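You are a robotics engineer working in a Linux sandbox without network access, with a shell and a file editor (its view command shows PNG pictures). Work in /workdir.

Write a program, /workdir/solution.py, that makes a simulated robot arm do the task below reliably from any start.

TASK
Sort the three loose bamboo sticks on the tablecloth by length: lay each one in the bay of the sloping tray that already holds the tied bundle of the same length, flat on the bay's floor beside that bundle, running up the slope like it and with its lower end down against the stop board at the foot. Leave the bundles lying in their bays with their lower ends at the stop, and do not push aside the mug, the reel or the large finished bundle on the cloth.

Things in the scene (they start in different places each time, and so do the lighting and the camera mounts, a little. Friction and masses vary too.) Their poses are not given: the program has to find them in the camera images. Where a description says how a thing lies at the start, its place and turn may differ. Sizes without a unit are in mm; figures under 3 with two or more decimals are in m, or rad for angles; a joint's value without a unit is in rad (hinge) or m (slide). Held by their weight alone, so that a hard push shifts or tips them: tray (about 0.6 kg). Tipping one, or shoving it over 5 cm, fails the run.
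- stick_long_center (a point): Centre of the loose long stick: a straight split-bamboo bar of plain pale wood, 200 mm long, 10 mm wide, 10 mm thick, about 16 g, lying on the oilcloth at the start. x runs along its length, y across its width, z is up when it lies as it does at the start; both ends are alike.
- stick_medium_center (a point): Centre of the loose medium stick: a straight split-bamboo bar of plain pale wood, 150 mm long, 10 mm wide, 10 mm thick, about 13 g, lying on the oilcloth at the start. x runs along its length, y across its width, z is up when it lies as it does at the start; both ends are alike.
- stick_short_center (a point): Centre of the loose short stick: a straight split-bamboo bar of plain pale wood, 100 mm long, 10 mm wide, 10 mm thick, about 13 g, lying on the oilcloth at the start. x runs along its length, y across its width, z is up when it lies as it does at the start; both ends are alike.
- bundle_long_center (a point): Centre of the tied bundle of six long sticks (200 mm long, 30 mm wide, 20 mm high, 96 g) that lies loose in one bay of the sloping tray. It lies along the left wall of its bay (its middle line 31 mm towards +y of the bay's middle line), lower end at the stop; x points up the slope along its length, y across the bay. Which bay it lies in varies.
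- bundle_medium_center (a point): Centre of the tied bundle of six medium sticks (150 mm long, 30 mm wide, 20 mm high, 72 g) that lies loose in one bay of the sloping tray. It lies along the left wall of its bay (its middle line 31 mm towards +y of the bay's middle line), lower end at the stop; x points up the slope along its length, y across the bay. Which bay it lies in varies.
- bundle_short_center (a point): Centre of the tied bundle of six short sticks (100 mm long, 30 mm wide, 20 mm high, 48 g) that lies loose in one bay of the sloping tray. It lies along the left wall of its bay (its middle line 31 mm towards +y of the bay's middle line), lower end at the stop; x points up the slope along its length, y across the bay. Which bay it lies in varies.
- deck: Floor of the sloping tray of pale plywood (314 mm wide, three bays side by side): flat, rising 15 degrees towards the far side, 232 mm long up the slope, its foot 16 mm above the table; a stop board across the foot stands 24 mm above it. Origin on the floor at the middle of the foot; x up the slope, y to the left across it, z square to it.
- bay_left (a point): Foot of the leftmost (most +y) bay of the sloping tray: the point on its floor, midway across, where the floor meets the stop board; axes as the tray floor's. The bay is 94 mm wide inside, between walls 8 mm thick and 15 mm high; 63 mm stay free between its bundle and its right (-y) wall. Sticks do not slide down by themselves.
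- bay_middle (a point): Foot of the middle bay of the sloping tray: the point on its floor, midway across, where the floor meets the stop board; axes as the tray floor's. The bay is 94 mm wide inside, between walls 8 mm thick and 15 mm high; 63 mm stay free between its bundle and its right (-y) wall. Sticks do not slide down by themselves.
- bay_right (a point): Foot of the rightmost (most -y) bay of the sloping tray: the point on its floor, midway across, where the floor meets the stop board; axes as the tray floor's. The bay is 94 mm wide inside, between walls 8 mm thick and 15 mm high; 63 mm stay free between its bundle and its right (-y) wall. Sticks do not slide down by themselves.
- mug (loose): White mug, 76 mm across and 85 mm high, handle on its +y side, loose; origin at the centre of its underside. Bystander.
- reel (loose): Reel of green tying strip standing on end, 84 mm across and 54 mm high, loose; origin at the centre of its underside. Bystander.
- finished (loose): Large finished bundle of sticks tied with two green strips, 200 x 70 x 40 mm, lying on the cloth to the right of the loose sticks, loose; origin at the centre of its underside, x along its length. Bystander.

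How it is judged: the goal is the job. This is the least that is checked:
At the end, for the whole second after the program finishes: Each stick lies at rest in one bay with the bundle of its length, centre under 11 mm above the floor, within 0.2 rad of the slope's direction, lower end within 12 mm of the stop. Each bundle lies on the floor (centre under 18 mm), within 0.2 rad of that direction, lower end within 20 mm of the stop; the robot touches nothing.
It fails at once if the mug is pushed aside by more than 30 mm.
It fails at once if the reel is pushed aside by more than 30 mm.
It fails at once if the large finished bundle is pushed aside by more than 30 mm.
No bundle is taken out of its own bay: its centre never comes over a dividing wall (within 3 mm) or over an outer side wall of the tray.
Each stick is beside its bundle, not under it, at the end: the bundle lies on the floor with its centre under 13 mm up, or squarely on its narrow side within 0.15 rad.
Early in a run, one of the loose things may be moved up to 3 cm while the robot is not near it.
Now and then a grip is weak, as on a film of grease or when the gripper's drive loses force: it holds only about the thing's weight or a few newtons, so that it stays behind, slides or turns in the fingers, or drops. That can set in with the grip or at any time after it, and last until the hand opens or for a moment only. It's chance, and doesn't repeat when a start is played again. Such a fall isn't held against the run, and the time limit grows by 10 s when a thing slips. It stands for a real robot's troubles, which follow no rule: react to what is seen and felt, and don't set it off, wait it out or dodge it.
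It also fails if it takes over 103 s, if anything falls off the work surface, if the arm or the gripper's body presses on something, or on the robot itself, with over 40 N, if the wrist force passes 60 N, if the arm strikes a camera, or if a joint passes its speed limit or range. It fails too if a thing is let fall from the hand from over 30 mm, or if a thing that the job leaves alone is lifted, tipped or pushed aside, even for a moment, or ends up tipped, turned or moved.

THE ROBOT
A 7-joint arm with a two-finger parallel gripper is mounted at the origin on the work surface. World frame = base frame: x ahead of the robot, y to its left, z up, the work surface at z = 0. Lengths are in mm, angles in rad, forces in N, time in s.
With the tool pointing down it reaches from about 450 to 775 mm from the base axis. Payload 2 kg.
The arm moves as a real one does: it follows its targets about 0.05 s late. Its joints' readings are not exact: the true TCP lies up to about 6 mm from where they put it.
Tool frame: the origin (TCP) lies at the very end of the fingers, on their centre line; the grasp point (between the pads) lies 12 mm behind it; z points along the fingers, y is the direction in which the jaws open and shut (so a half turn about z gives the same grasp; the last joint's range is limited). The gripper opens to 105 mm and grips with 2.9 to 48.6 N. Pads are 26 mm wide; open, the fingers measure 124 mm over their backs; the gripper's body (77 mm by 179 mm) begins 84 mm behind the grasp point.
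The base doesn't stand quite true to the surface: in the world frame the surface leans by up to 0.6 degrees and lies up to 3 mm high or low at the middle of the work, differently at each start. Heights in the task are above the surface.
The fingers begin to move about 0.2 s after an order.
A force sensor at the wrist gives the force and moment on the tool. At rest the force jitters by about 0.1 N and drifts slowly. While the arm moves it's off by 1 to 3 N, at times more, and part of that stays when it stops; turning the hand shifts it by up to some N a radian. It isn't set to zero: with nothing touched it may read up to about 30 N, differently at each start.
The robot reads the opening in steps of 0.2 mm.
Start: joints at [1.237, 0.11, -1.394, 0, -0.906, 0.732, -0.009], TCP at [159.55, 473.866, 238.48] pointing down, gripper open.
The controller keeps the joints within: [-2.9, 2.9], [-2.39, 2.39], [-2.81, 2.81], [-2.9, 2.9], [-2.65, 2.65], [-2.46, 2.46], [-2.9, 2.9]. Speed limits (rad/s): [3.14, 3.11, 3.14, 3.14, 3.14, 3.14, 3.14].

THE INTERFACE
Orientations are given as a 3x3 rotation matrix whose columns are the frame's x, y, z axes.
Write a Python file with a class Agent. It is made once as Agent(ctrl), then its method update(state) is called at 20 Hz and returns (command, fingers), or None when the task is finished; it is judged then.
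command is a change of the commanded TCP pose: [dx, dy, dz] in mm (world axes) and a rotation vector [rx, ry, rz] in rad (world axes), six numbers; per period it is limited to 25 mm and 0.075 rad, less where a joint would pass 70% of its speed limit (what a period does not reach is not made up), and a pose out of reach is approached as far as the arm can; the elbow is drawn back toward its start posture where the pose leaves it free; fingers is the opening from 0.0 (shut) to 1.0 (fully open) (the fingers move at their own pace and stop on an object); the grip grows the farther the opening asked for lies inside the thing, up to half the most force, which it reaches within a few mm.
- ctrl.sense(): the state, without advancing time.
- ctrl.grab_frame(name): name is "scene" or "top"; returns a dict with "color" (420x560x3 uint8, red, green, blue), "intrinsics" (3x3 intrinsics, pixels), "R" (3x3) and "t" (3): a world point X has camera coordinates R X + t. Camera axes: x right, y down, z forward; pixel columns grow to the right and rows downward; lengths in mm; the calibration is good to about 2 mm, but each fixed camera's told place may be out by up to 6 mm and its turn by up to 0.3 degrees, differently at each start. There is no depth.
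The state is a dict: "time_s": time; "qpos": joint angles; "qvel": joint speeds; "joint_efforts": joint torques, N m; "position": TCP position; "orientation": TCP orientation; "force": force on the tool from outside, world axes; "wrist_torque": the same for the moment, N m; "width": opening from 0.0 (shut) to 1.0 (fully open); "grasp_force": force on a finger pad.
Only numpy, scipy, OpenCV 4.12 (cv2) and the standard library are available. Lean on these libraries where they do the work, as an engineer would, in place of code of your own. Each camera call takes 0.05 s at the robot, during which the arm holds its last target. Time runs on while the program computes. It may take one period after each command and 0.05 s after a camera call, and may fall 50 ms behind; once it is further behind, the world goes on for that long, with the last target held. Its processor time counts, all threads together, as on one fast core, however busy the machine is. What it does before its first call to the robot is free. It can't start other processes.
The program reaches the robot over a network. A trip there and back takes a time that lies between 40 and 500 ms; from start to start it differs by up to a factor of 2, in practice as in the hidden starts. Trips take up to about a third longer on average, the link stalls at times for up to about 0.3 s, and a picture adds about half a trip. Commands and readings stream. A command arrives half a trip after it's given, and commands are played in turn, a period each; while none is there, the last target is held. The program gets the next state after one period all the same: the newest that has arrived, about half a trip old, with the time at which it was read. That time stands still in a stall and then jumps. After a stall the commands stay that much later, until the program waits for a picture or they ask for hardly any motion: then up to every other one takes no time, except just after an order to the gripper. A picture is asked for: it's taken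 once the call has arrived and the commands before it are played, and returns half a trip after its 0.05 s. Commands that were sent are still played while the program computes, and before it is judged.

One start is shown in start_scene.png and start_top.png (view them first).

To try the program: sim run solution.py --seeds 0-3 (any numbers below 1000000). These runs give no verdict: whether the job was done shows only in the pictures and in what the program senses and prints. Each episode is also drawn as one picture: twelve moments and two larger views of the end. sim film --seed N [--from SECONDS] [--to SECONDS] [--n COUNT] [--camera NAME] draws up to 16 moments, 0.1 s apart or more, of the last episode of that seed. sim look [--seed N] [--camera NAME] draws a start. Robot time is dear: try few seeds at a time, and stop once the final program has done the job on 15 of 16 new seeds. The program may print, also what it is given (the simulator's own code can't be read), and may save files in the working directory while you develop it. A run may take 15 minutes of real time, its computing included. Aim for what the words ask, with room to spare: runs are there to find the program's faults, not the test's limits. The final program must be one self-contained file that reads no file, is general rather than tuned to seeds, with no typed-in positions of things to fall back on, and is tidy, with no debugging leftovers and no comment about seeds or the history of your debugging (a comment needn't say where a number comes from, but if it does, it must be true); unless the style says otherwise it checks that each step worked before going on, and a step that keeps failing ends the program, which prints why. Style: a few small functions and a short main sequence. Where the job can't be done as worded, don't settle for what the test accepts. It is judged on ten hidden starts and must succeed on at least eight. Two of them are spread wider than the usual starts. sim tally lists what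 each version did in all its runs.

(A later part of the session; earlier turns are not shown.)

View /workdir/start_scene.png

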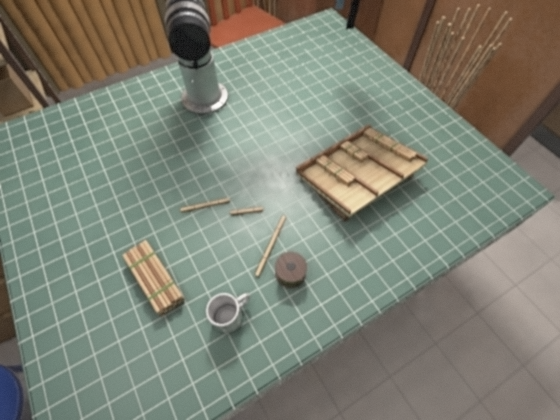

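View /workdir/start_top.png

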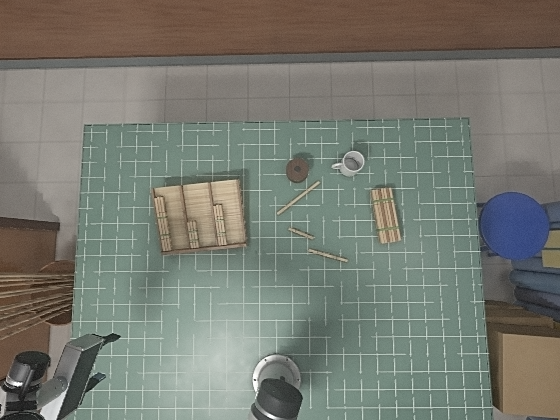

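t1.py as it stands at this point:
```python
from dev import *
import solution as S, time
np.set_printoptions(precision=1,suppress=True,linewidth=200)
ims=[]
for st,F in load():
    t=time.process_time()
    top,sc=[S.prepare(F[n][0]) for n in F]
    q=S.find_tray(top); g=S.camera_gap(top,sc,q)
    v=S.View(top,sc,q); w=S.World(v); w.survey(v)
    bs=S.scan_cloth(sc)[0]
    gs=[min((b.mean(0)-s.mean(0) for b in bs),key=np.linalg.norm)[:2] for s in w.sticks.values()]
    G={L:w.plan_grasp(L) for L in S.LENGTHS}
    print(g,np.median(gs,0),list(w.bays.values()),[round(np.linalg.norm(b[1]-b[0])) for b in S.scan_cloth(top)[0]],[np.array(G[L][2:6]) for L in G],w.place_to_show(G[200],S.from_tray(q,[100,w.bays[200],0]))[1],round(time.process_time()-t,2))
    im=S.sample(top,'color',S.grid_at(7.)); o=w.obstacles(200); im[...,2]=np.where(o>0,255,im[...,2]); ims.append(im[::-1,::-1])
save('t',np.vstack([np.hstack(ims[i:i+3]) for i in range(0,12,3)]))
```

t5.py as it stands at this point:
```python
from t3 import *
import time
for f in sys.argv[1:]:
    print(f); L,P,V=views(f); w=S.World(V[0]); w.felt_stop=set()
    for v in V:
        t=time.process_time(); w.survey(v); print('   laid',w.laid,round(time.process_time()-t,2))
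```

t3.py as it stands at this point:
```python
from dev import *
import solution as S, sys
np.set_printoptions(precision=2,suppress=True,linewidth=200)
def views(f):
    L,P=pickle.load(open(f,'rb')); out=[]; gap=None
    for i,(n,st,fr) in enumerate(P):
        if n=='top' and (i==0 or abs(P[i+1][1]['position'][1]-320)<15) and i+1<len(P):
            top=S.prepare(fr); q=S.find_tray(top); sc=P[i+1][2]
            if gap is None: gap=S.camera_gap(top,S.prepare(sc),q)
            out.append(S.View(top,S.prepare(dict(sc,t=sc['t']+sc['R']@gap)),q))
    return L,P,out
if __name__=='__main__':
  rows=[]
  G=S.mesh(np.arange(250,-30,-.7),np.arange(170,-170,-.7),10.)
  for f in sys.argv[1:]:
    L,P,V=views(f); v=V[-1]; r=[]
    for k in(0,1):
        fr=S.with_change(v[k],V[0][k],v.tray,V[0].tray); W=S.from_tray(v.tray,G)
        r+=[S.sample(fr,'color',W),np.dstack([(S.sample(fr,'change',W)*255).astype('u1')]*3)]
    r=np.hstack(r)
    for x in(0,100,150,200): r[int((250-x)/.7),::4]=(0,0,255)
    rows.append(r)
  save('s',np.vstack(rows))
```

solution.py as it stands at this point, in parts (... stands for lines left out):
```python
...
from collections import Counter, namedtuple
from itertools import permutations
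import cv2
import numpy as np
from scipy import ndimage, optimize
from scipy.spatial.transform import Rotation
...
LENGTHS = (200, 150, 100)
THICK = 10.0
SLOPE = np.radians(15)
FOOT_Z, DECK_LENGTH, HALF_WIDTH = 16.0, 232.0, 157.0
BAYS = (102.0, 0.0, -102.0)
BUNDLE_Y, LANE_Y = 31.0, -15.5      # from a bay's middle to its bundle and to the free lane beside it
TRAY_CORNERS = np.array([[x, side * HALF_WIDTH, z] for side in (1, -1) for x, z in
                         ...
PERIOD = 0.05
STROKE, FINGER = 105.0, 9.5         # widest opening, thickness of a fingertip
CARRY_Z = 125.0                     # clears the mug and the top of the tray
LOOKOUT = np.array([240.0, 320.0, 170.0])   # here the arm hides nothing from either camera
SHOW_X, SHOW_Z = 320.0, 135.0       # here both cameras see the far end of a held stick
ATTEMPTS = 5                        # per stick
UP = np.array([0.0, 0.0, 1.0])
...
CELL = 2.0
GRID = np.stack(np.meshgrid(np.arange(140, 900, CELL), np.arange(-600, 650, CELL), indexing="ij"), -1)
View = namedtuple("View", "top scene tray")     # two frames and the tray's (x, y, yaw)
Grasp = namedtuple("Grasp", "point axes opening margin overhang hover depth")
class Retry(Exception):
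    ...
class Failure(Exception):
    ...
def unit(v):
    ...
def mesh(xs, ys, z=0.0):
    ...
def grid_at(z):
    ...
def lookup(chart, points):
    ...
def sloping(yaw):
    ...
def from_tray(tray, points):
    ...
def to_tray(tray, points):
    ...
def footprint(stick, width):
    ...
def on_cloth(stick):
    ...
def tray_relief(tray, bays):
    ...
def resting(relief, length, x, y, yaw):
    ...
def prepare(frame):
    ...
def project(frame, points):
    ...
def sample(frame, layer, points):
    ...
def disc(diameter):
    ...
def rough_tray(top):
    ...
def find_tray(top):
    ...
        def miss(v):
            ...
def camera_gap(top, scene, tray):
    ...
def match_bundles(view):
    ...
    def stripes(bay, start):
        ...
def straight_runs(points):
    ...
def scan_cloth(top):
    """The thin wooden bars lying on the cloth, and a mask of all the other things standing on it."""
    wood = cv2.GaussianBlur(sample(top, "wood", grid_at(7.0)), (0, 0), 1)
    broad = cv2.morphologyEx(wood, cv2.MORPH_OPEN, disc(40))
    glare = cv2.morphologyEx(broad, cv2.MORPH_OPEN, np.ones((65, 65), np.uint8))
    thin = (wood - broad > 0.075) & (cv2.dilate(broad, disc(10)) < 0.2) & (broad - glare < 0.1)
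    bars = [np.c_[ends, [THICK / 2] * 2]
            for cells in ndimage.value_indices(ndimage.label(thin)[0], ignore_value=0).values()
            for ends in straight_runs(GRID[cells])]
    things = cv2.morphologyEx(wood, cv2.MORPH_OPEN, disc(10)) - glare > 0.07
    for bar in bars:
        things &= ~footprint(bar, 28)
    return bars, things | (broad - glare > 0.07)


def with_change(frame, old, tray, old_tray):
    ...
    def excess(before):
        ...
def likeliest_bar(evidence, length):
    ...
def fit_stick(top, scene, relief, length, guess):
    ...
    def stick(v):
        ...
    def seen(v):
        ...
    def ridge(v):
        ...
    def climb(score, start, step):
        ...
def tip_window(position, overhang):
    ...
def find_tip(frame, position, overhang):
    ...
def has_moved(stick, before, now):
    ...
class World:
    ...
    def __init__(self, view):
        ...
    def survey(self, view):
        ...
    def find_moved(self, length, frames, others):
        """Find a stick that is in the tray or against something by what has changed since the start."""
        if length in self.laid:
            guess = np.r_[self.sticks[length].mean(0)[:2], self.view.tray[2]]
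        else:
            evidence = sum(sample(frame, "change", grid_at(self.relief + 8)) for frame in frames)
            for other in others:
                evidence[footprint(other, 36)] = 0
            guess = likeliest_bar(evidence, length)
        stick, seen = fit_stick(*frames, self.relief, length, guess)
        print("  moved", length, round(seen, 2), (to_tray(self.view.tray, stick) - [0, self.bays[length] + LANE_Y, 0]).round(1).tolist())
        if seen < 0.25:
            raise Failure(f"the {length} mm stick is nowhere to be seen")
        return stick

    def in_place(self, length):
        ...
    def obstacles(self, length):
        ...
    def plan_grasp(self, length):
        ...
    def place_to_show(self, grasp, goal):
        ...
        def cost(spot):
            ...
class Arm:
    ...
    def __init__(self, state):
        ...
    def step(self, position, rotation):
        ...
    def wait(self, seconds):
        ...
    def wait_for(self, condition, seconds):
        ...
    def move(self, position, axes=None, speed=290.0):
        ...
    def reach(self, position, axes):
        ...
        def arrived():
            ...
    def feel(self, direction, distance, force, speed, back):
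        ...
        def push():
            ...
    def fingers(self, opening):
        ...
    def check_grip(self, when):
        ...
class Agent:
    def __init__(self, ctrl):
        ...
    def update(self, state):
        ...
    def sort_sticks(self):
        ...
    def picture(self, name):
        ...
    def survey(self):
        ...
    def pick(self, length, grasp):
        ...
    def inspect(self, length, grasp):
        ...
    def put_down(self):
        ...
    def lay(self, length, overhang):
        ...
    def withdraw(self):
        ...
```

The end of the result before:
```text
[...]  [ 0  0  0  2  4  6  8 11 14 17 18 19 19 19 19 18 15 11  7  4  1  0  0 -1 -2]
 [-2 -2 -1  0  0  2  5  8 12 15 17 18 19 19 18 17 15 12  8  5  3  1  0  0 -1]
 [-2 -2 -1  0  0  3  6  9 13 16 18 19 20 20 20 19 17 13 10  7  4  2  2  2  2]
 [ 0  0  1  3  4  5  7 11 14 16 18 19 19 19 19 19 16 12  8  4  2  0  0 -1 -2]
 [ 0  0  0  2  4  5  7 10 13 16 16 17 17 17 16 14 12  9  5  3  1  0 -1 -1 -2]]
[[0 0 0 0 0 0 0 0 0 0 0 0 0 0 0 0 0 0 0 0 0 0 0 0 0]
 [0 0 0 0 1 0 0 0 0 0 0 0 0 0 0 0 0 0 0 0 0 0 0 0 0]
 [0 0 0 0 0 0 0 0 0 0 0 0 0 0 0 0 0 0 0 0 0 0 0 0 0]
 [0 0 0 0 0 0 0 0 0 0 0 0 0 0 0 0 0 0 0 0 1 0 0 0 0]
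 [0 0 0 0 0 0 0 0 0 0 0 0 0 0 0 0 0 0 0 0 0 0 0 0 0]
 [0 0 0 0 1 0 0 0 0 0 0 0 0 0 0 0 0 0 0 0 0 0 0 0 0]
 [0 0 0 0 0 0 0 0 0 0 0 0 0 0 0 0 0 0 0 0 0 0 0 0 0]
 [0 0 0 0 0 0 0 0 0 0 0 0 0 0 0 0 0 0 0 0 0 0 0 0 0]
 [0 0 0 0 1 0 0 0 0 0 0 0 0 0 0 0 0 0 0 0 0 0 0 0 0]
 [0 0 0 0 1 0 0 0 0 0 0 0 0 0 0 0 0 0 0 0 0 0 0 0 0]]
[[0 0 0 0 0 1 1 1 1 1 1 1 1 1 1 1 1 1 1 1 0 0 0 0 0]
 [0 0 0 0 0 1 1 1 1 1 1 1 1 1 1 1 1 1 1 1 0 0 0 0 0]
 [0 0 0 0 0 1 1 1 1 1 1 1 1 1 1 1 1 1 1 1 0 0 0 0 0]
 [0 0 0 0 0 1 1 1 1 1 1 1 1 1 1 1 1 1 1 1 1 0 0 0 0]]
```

```bash
cd /workdir; cat > ed.py <<'E'
class Ed:
    def __enter__(e): e.s=open('solution.py').read(); return e
    def __exit__(e,t,*a):
        if t is None: open('solution.py','w').write(e.s)
    def rep(e,a,b):
        assert e.s.count(a)==1,(e.s.count(a),a); e.s=e.s.replace(a,b)
    def between(e,a,b,new):
        i=e.s.index(a); j=e.s.index(b,i); e.s=e.s[:i]+new+e.s[j:]
E
python3 - <<'E'
from ed import Ed
with Ed() as e:
    e.rep('footprint(bar, 28)','footprint(bar, 42)')
    e.between('        if length in self.laid:\n            guess','        print("  moved"','''        tray = self.view.tray
        lane = from_tray(tray, [length / 2, self.bays[length] + LANE_Y, 0])
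        stick, seen = fit_stick(*frames, self.relief, length, np.r_[lane[:2], tray[2]])
        if seen < 0.85:
            evidence = sum(sample(frame, "change", grid_at(self.relief + 8)) for frame in frames)
            for other in others:
                evidence[footprint(other, 36)] = 0
            stick, seen = fit_stick(*frames, self.relief, length, likeliest_bar(evidence, length))
''')
E
python3 t1.py | cut -c 45-200; python3 t5.py data/r_* | grep -c moved; mv data/r_* old
sed -i 's/if r is None:/if r is None or (st["time_s"]>101 and not hasattr(s,"_d")):\n                s._d=1/' mkdev.sh; sh mkdev.sh; sim run devrun.py --seeds 2,4,5,6
```

```text
.0, 0.0] [155, 198, 99] [array([ 41.5,  15.8, 100. ,   0. ]), array([41.5, 15.8, 75. ,  0. ]), array([35.5,  9.8, 62. , 10. ])] 40.0 0.77
02.0] [104, 155, 207] [array([ 41.5,  15.8, 100. ,   0. ]), array([37. , 11.2, 75. ,  0. ]), array([41.5, 15.8, 50. ,  0. ])] -100.0 0.54
0, -102.0] [151, 103, 200] [array([ 41.5,  15.8, 100. ,   0. ]), array([41.5, 15.8, 75. ,  0. ]), array([41.5, 15.8, 50. ,  0. ])] -20.0 0.81
.0] [156, 202, 102] [array([ 41.5,  15.8, 100. ,   0. ]), array([41.5, 15.8, 75. ,  0. ]), array([41.5, 15.8, 50. ,  0. ])] 0.0 0.84
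 0.0] [148, 102, 200] [array([ 39. ,  13.2, 100. ,   0. ]), array([41.5, 15.8, 75. ,  0. ]), array([41.5, 15.8, 50. ,  0. ])] 40.0 0.87
02.0] [150, 200, 102] [array([ 41.5,  15.8, 100. ,   0. ]), array([41.5, 15.8, 75. ,  0. ]), array([41.5, 15.8, 50. ,  0. ])] -20.0 0.86
 [100, 149, 196] [array([ 41.5,  15.8, 100. ,   0. ]), array([40. , 14.2, 75. ,  0. ]), array([41.5, 15.8, 50. ,  0. ])] 40.0 0.79
0] [156, 103, 203] [array([ 41.5,  15.8, 100. ,   0. ]), array([38.5, 12.8, 75. ,  0. ]), array([41.5, 15.8, 50. ,  0. ])] -80.0 0.85
] [152, 202, 99] [array([ 41.5,  15.8, 100. ,   0. ]), array([41.5, 15.8, 75. ,  0. ]), array([41.5, 15.8, 50. ,  0. ])] -120.0 0.87
02.0] [200, 152, 102] [array([ 41.5,  15.8, 100. ,   0. ]), array([41.5, 15.8, 75. ,  0. ]), array([41.5, 15.8, 50. ,  0. ])] 0.0 0.85
 0.0] [149, 101, 200] [array([ 41.5,  15.8, 100. ,   0. ]), array([41.5, 15.8, 75. ,  0. ]), array([41.5, 15.8, 50. ,  0. ])] -100.0 0.82
 [153, 101, 200] [array([ 41.5,  15.8, 100. ,   0. ]), array([41.5, 15.8, 75. ,  0. ]), array([41.5, 15.8, 50. ,  0. ])] 40.0 0.71
9
seed 2: stopped at 47.36 s: the force at the wrist passed 60 N (47.36 s, 1.71 s of it while the program computed)
  peaks (forces smoothed over 0.04 s; joint_speed as a share of its limit): {'wrist_N': 60.12, 'joint_speed': 0.64}
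  printed:
      survey 1.0 [ 5.8180e+02  1.5994e+02 -1.3000e-01] [-3.  2. -1.] [-0.9  0.8 -0. ]
      pick 200 11.4 [ 608. -310.    0.] touch 2.0 [ 41.5  15.8 100.    0.   12. ] 9.8 24.6
      tips [ 320. -100.  135.] [array([105.        ,   2.40454545]), array([110.       ,   1.2173913])] 100.0
      lay 21.1 floor 1.4 stop 5.2
      moved 200 0.99 [[-5.8, -0.7, 29.9], [192.6, 3.4, 5.5]]
      moved 150 0.47 [[-59.5, -21.0, 4.6], [71.6, -84.9, -30.6]]
      survey 23.8 [ 5.7955e+02  1.6013e+02 -1.3000e-01] [-3.  2. -1.] [-0.9 -2.4 -0. ]
      pick 100 32.6 [ 445. -268.   -0.] touch -1.1 [41.5 15.8 50.   0.  12. ] 9.8 24.3
      tips [320. -80. 135.] [array([53.        ,  1.91324201]), array([61.        , -1.49726776])] 50.0
      lay 41.2 floor 5.4 stop 6.9
      moved 200 0.99 [[-4.7, -0.3, 29.5], [193.8, 3.2, 5.0]]
      moved 100 0.97 [[5.2, 4.4, 5.6], [105.2, 4.5, 4.8]]
      survey 43.6 [ 5.7876e+02  1.5955e+02 -1.2000e-01] [-3.  2. -1.] [-0.9 -1.9 -0. ]
seed 4: ran (97.55 s, 1.75 s of it while the program computed)
  peaks (forces smoothed over 0.04 s; joint_speed as a share of its limit): {'wrist_N': 17.2, 'joint_speed': 0.51}
  printed:
      survey 1.1 [ 4.2702e+02  2.7060e+02 -1.3000e-01] [-2.  3. -1.] [-0.9  1.2 -0. ]
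      pick 200 9.5 [ 606. -216.    0.] touch 7.3 [ 39.   13.2 100.    0.   12. ] 9.8 24.5
      tips [320.  40. 135.] [array([103.        ,   1.89054726]), array([101.        ,   0.83902439])] 100.0
      lay 20.3 floor -4.2 stop 2.2
      moved 200 0.97 [[1.0, -1.1, 6.3], [201.0, -0.9, 4.8]]
      survey 22.4 [ 4.2693e+02  2.7098e+02 -1.3000e-01] [-2.  3. -1.] [-0.9 -1.9 -0. ]
      pick 150 30.3 [ 487. -300.   -0.] touch 0.5 [41.5 15.8 75.   0.  12. ] 9.8 24.6
      tips [320. -60. 135.] [array([77.        ,  2.42328042]), array([79.        , -0.64088398])] 75.0
      lay 39.7 floor -2.1 stop 2.8
      moved 200 0.97 [[1.0, -0.8, 6.3], [201.0, -1.1, 4.8]]
      moved 150 0.92 [[5.2, -1.3, 5.9], [155.1, 0.3, 4.8]]
      survey 41.9 [ 4.2549e+02  2.7174e+02 -1.4000e-01] [-2.  3. -1.] [-0.9 -2.4 -0. ]
      pick 100 50.1 [ 520. -232.    0.] touch -0.3 [41.5 15.8 50.   0.  12. ] 9.8 24.7
      tips [320.  40. 135.] [array([53.        ,  1.91176471]), array([48.        ,  1.13100437])] 50.0
      lay 59.2 floor -2.2 stop 4.1
      moved 200 0.97 [[-0.6, -0.9, 6.3], [199.4, -1.0, 4.8]]
      moved 150 0.91 [[13.9, -0.6, 5.9], [163.9, -0.1, 4.8]]
      moved 100 0.93 [[0.3, -0.6, 5.6], [100.2, 0.2, 4.8]]
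      survey 61.3 [ 4.2467e+02  2.7181e+02 -1.4000e-01] [-2.  3. -1.] [-0.9 -1.9 -0. ]
      pick 150 66.7 [493. 143.  39.] touch -3.4 [25.5  7.8 75.   0.  12. ] 9.8 19.2
      tips [320.  60. 135.] [array([67.        ,  1.27014218]), array([66.        , -0.66169154])] 75.0
      lay 75.6 floor -1.5 stop 2.1
      moved 200 0.95 [[1.1, -0.5, 6.3], [201.1, -1.0, 4.8]]
      moved 100 0.88 [[0.4, 0.5, 5.6], [100.4, -0.1, 4.8]]
      moved 150 0.86 [[12.2, -2.1, 5.9], [162.1, 2.1, 4.8]]
      survey 77.9 [ 4.2116e+02  2.7428e+02 -1.6000e-01] [-2.  3. -1.] [-0.9 -1.3 -0. ]
      pick 150 84.6 [485. 144.  39.] touch -3.4 [25.5  7.2 75.   6.7 12. ] 9.8 24.3
      tips [320.  60. 135.] [array([68.        ,  1.06422018]), array([68.   , -0.705])] 75.0
      lay 93.5 floor -1.8 stop 1.9
      moved 200 0.95 [[-0.6, -0.6, 6.3], [199.4, -1.0, 4.8]]
      moved 100 0.87 [[1.7, -0.3, 5.6], [101.6, 0.5, 4.8]]
      moved 150 0.9 [[0.0, -1.2, 5.9], [150.0, 2.3, 4.8]]
      survey 95.6 [ 4.1937e+02  2.7568e+02 -1.7000e-01] [-2.  3. -1.] [-0.9 -1.1 -0. ]
    All three sticks lie beside their bundles.
    /workdir/data/r_217775092.pkl
seed 5: ran (65.61 s, 0.95 s of it while the program computed)
  peaks (forces smoothed over 0.04 s; joint_speed as a share of its limit): {'wrist_N': 21.63, 'joint_speed': 0.49}
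  printed:
      survey 1.0 [ 4.3087e+02  2.6254e+02 -7.0000e-02] [-0. -3.  0.] [-0.1 -1.   0. ]
      pick 200 11.5 [ 588. -288.    0.] touch 1.3 [ 41.5  15.8 100.    0.   12. ] 9.8 24.6
      tips [320. -20. 135.] [array([103. ,   3.5]), array([111.        ,   1.58962264])] 100.0
      lay 21.4 floor 1.3 stop 1.1
      moved 200 0.98 [[-2.3, -0.3, 6.3], [197.7, 0.3, 4.8]]
      survey 23.6 [ 4.3048e+02  2.6267e+02 -7.0000e-02] [-0. -3.  0.] [-0.1 -3.5  0. ]
      pick 150 30.2 [496.  -1.   0.] touch 1.5 [41.5 15.8 75.   0.  12. ] 9.6 24.3
      tips [320.  60. 135.] [array([74.        ,  0.79545455]), array([79.        , -2.55491329])] 75.0
      lay 39.9 floor 3.6 stop 1.0
      moved 200 0.97 [[-1.2, -0.0, 6.3], [198.8, 0.1, 4.8]]
      moved 150 0.97 [[0.5, 2.0, 5.9], [150.5, 4.4, 4.8]]
      survey 42.1 [ 4.2952e+02  2.6232e+02 -6.0000e-02] [-0. -3.  0.] [-0.1 -0.8  0. ]
      pick 100 50.8 [ 663. -252.    0.] touch -0.8 [41.5 15.8 50.   0.  12. ] 9.8 24.6
      tips [320.  20. 135.] [array([53.        ,  2.34741784]), array([55.        ,  0.21717172])] 50.0
      lay 61.1 floor -0.7 stop 1.3
      moved 200 0.97 [[-0.4, 0.0, 6.3], [199.6, 0.1, 4.8]]
      moved 150 0.97 [[-0.5, 2.9, 5.9], [149.5, 3.1, 4.8]]
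      moved 100 0.96 [[-0.4, 0.3, 5.6], [99.6, 3.1, 4.8]]
      survey 63.4 [ 4.2856e+02  2.6272e+02 -7.0000e-02] [-0. -3.  0.] [-0.1 -2.3  0. ]
    All three sticks lie beside their bundles.
    /workdir/data/r_217720297.pkl
seed 6: ran (64.25 s, 0.99 s of it while the program computed)
  peaks (forces smoothed over 0.04 s; joint_speed as a share of its limit): {'wrist_N': 19.38, 'joint_speed': 0.71}
  printed:
      survey 0.9 [ 5.1588e+02  2.7658e+02 -4.0000e-02] [5. 3. 1.] [1.7 1.  0. ]
      pick 200 9.9 [ 593. -177.    0.] touch 6.1 [ 41.5  15.8 100.    0.   12. ] 9.8 24.5
      tips [320.  40. 135.] [array([98.        , -0.85393258]), array([94.        , -0.61081081])] 100.0
      lay 19.9 floor -2.9 stop 6.8
      moved 200 0.92 [[1.0, 0.1, 6.3], [201.0, 2.4, 4.8]]
      survey 22.3 [ 5.1613e+02  2.7753e+02 -4.0000e-02] [5. 3. 1.] [1.7 0.9 0. ]
      pick 150 30.8 [ 535. -381.   -0.] touch 0.3 [40.  14.2 75.   0.  12. ] 9.8 25.2
      tips [ 320. -120.  135.] [array([73.        ,  0.11827957]), array([64.   , -0.125])] 75.0
      lay 40.6 floor -3.4 stop 4.7
      moved 200 0.94 [[-0.8, 0.5, 6.3], [199.2, 2.0, 4.8]]
      moved 150 0.93 [[0.4, -1.0, 5.9], [150.4, 1.4, 4.8]]
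      survey 43.0 [ 5.1562e+02  2.7832e+02 -4.0000e-02] [5. 3. 1.] [ 1.7 -0.1  0. ]
      pick 100 50.2 [ 460. -231.    0.] touch -0.1 [41.5 15.8 50.   0.  12. ] 9.6 24.3
      tips [320.  20. 135.] [array([45.        , -1.68627451]), array([46.        , -4.20855615])] 50.0
      lay 60.0 floor -0.2 stop 2.6
      moved 200 0.94 [[-0.7, 0.2, 6.3], [199.2, 3.2, 4.8]]
      moved 150 0.96 [[0.5, -1.0, 5.9], [150.4, 1.9, 4.8]]
      moved 100 0.94 [[0.2, 1.5, 5.6], [100.2, 2.3, 4.8]]
      survey 62.3 [ 5.1493e+02  2.7834e+02 -4.0000e-02] [5. 3. 1.] [1.7 1.7 0. ]
    All three sticks lie beside their bundles.
    /workdir/data/r_217716843.pkl
seed 2 drawn, picture: /workdir/pics/film_23_2.png
seed 4 drawn, picture: /workdir/pics/film_23_4.png
seed 5 drawn, picture: /workdir/pics/film_23_5.png
seed 6 drawn, picture: /workdir/pics/film_23_6.png
4 run
```

```bash
cd /workdir; sim film --seed 2 --from 43 --to 47.3 --n 4 --camera top;  python3 t3.py data/r_*
```

View /workdir/pics/film_23_2.png

View /workdir/pics/s.png

```text
picture: /workdir/pics/part_1_2.png
```

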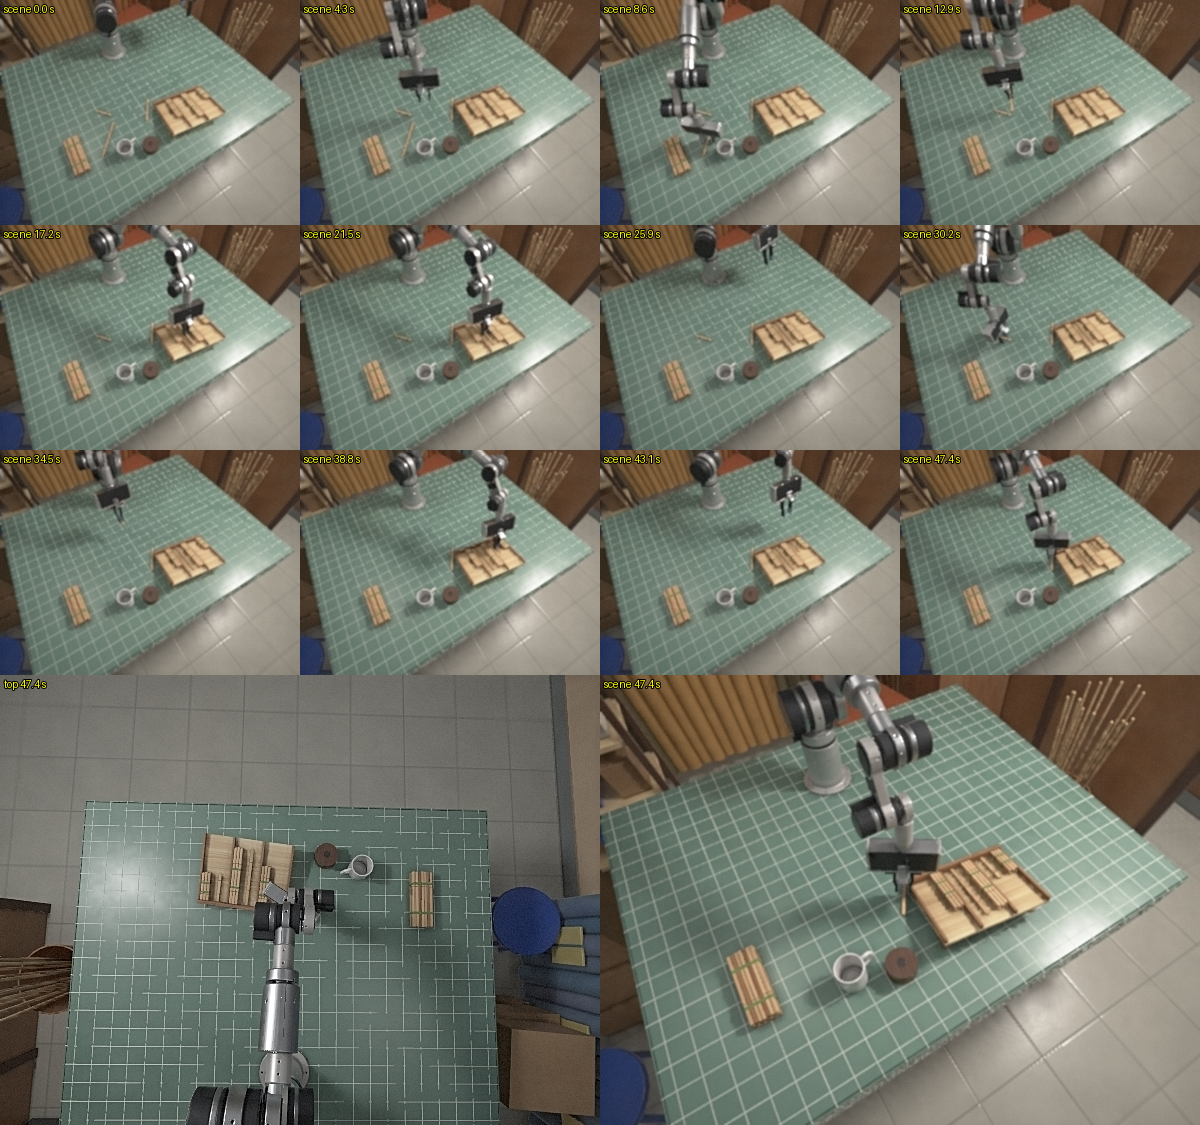

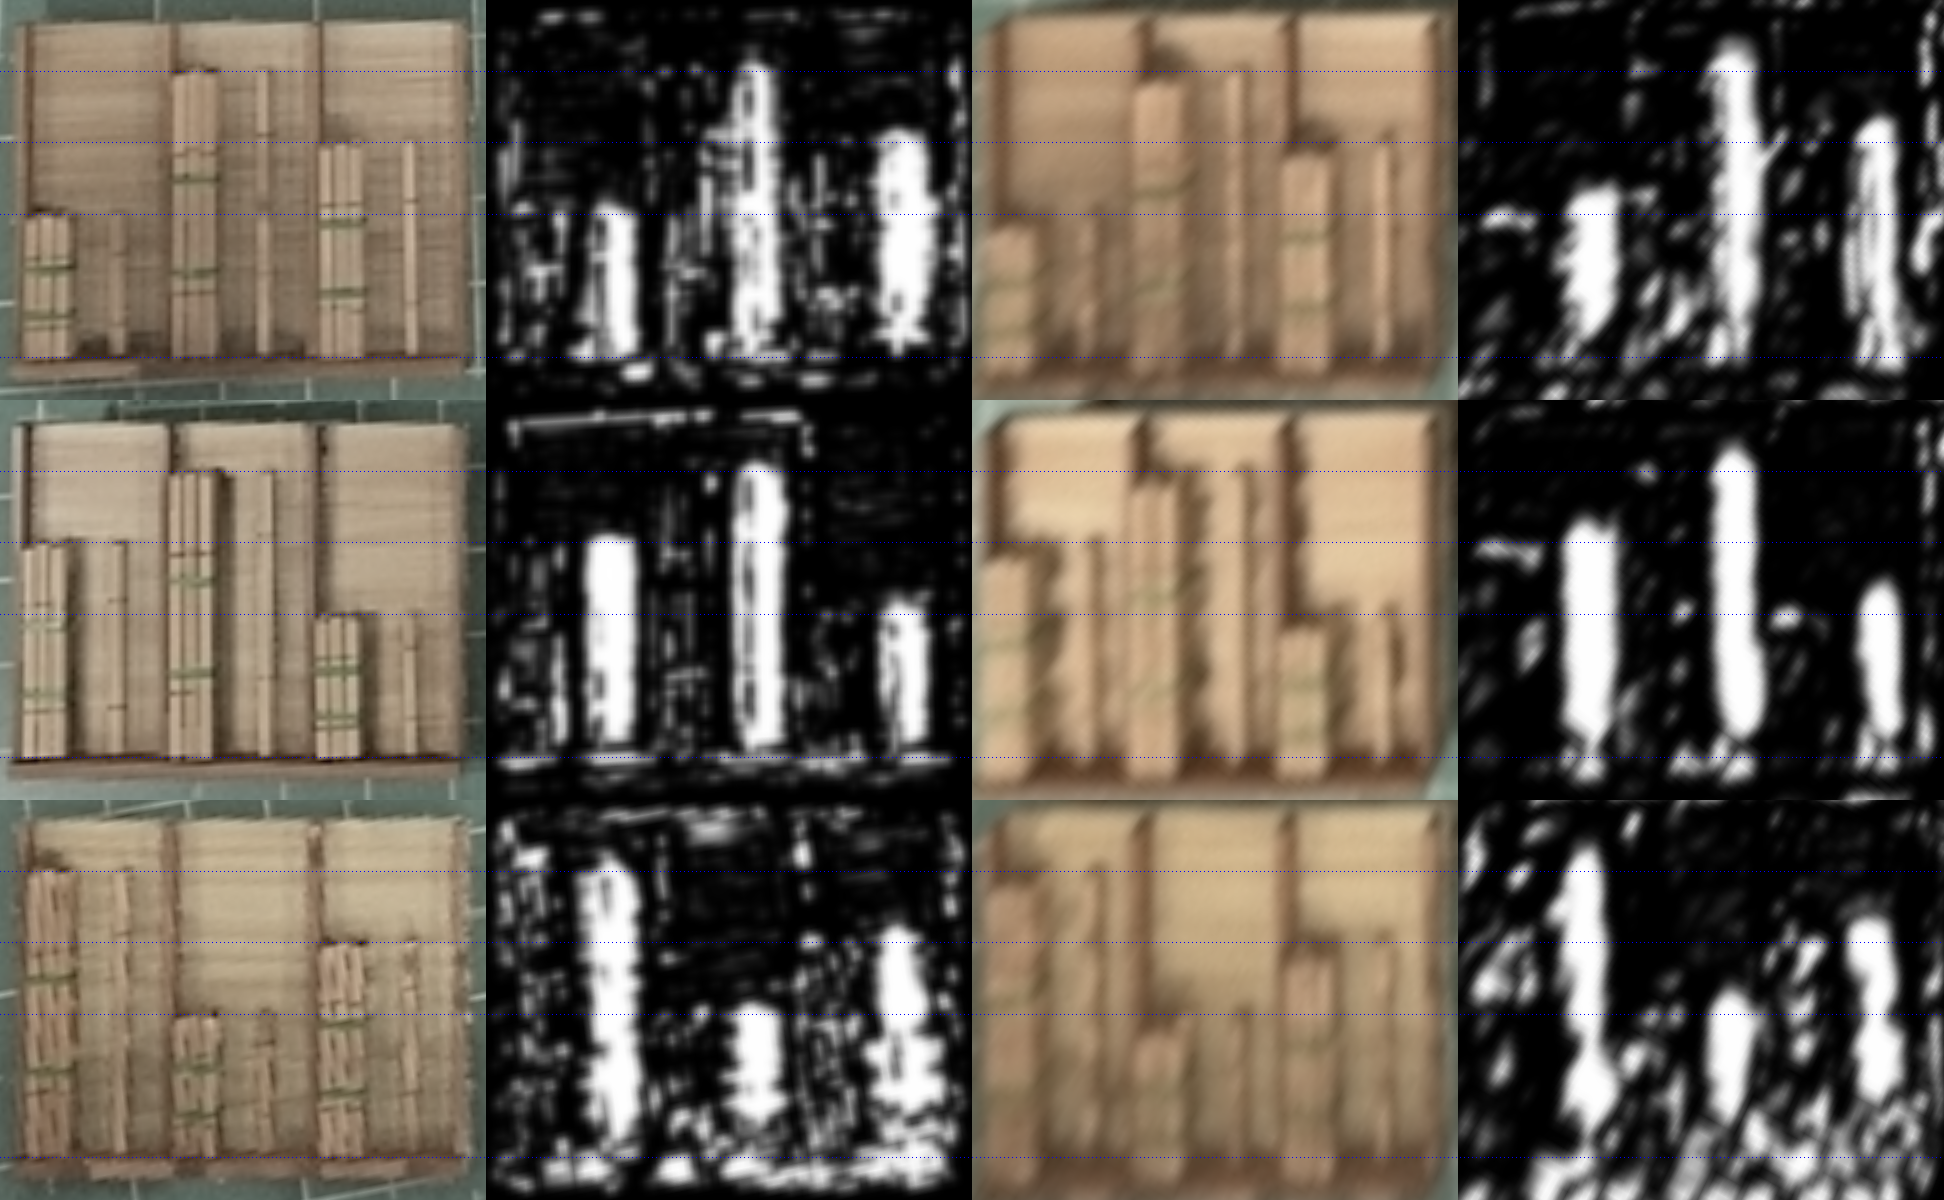

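```bash
cd /workdir; sed -i 's/f = s.c.grab_frame(n); s.pics.append((n, s.c.sense(), dict(f))); return f/f = s.c.grab_frame(n); s.pics.append((n, s.c.sense(), dict(f))); return f/' mkdev.sh
cat > mkdev.sh <<'E'
# builds a logging copy of the solution; $1 is optional extra code
cat solution.py > devrun.py
cat >> devrun.py <<'P'

import pickle, time as _t, os as _os
_Base = Agent
class _Ctrl:
    def __init__(s, c, f): s.c, s.f = c, f
    def sense(s): return s.c.sense()
    def grab_frame(s, n):
        f = s.c.grab_frame(n); pickle.dump(('pic', (n, s.c.sense(), dict(f))), s.f); s.f.flush(); return f
class Agent(_Base):
    def __init__(s, ctrl):
        n = '/workdir/data/r_%s.pkl' % _os.urandom(3).hex(); print(n)
        s._f = open(n, 'wb')
        super().__init__(_Ctrl(ctrl, s._f))
    def update(s, st):
        r = super().update(st)
        pickle.dump(('log', (st, s.arm.position.copy(), s.arm.opening)), s._f); s._f.flush()
        return r
P
[ -n "$1" ] && cat $1 >> devrun.py
true
E
cat >> dev.py <<'E'
def read(fn):
    f=open(fn,'rb'); L=[];P=[]
    while True:
        try: k,v=pickle.load(f)
        except Exception: return L,P
        if not isinstance(k,str): return k,v
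        (L if k=='log' else P).append(v)
E
sed -i "s/L,P=pickle.load(open(f,'rb'))/L,P=read(f)/" t3.py
cat > x_wait.py <<'E'
def _w(self):
    yield from self.survey()
    yield from self.arm.wait(8)
    self.picture("top"); self.picture("scene")
Agent.sort_sticks=_w
E
mkdir -p runs nudge; mv data/r_* runs; mv old/r_2173* runs; sh mkdev.sh x_wait.py; sim run devrun.py --seeds 2,12-20 | grep -v peaks; mv data/r_* nudge
python3 -c "
from t3 import *
ims=[]
for f in sorted(glob.glob('nudge/*')):
    L,P,V=views(f); G=S.grid_at(7.)[40:,:500]
    a,b=[S.sample(v.top,'color',G) for v in (V[0],V[-1])]; d=cv2.GaussianBlur(S.sample(V[0].top,'wood',G)-S.sample(V[-1].top,'wood',G),(0,0),1)
    b[d>.08,2]=255; ims.append(b[::-1,::-1]); print(f,[round(np.linalg.norm(x[1]-x[0])) for x in S.scan_cloth(V[-1].top)[0]])
ims+=[ims[0]*0]*2
save('s',np.vstack([np.hstack(ims[i:i+4]) for i in (0,4,8)]))"
```

View /workdir/pics/s.png

```text
seed 2: ran (12.04 s, 0.19 s of it while the program computed)
  printed:
    /workdir/data/r_6fa665.pkl
      survey 1.0 [ 5.8180e+02  1.5994e+02 -1.3000e-01] [-3.  2. -1.] [-0.9  0.8 -0. ]
seed 12: ran (11.73 s, 0.21 s of it while the program computed)
  printed:
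    /workdir/data/r_a619ec.pkl
      survey 1.1 [ 4.7959e+02  1.8046e+02 -1.0000e-01] [ 14. -10.   4.] [ 4.7 -3.6  0. ]
seed 13: ran (11.52 s, 0.17 s of it while the program computed)
  printed:
    /workdir/data/r_90bba4.pkl
      survey 1.1 [ 4.7563e+02  2.2929e+02 -7.0000e-02] [-2. -5. -1.] [-0.8 -1.7 -0. ]
seed 14: ran (11.77 s, 0.23 s of it while the program computed)
  printed:
    /workdir/data/r_9b05a4.pkl
      survey 1.0 [4.5020e+02 3.0503e+02 1.1000e-01] [ 6. -5.  2.] [ 2.2 -1.9  0. ]
seed 15: ran (11.57 s, 0.09 s of it while the program computed)
  printed:
    /workdir/data/r_a9c3f1.pkl
      survey 1.0 [ 4.5746e+02  1.9467e+02 -1.4000e-01] [ 11. -10.   3.] [ 4.  -3.4  0. ]
seed 16: ran (11.67 s, 0.22 s of it while the program computed)
  printed:
    /workdir/data/r_02528b.pkl
      survey 1.1 [ 4.6457e+02  2.3334e+02 -5.0000e-02] [15.  1.  4.] [5.1 0.5 0. ]
seed 17: ran (11.57 s, 0.23 s of it while the program computed)
  printed:
    /workdir/data/r_31cdb8.pkl
      survey 1.1 [ 5.1457e+02  1.9534e+02 -4.0000e-02] [10. -7.  3.] [ 3.6 -2.6  0. ]
seed 18: ran (12.09 s, 0.24 s of it while the program computed)
  printed:
    /workdir/data/r_c99d3a.pkl
      survey 1.0 [ 4.6913e+02  1.7743e+02 -1.2000e-01] [ 8. -3.  2.] [ 2.9 -1.1  0. ]
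seed 19: ran (11.78 s, 0.19 s of it while the program computed)
  printed:
    /workdir/data/r_d7dd37.pkl
      survey 1.1 [ 5.0735e+02  1.5093e+02 -1.3000e-01] [-3. -7. -1.] [-1.  -2.3 -0. ]
seed 20: ran (12.11 s, 0.25 s of it while the program computed)
  printed:
    /workdir/data/r_be3982.pkl
      survey 1.0 [4.5426e+02 2.1241e+02 1.0000e-02] [10. -5.  3.] [ 3.4 -1.7  0. ]
seed 2 drawn, picture: /workdir/pics/film_33_2.png
seed 12 drawn, picture: /workdir/pics/film_33_12.png
seed 13 drawn, picture: /workdir/pics/film_33_13.png
seed 14 drawn, picture: /workdir/pics/film_33_14.png
seed 15 drawn, picture: /workdir/pics/film_33_15.png
seed 16 drawn, picture: /workdir/pics/film_33_16.png
seed 17 drawn, picture: /workdir/pics/film_33_17.png
seed 18 drawn, picture: /workdir/pics/film_33_18.png
seed 19 drawn, picture: /workdir/pics/film_33_19.png
seed 20 drawn, picture: /workdir/pics/film_33_20.png
10 run
nudge/r_02528b.pkl [150, 99, 198]
nudge/r_31cdb8.pkl [202, 149, 100]
nudge/r_6fa665.pkl [104, 46, 207, 58]
nudge/r_90bba4.pkl [151, 100, 199]
nudge/r_9b05a4.pkl [102, 150, 197]
nudge/r_a619ec.pkl [97, 149, 196]
nudge/r_a9c3f1.pkl [129, 147]
nudge/r_be3982.pkl [152, 203, 100]
nudge/r_c99d3a.pkl [31, 196, 148, 99]
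nudge/r_d7dd37.pkl [149, 203, 101]
```

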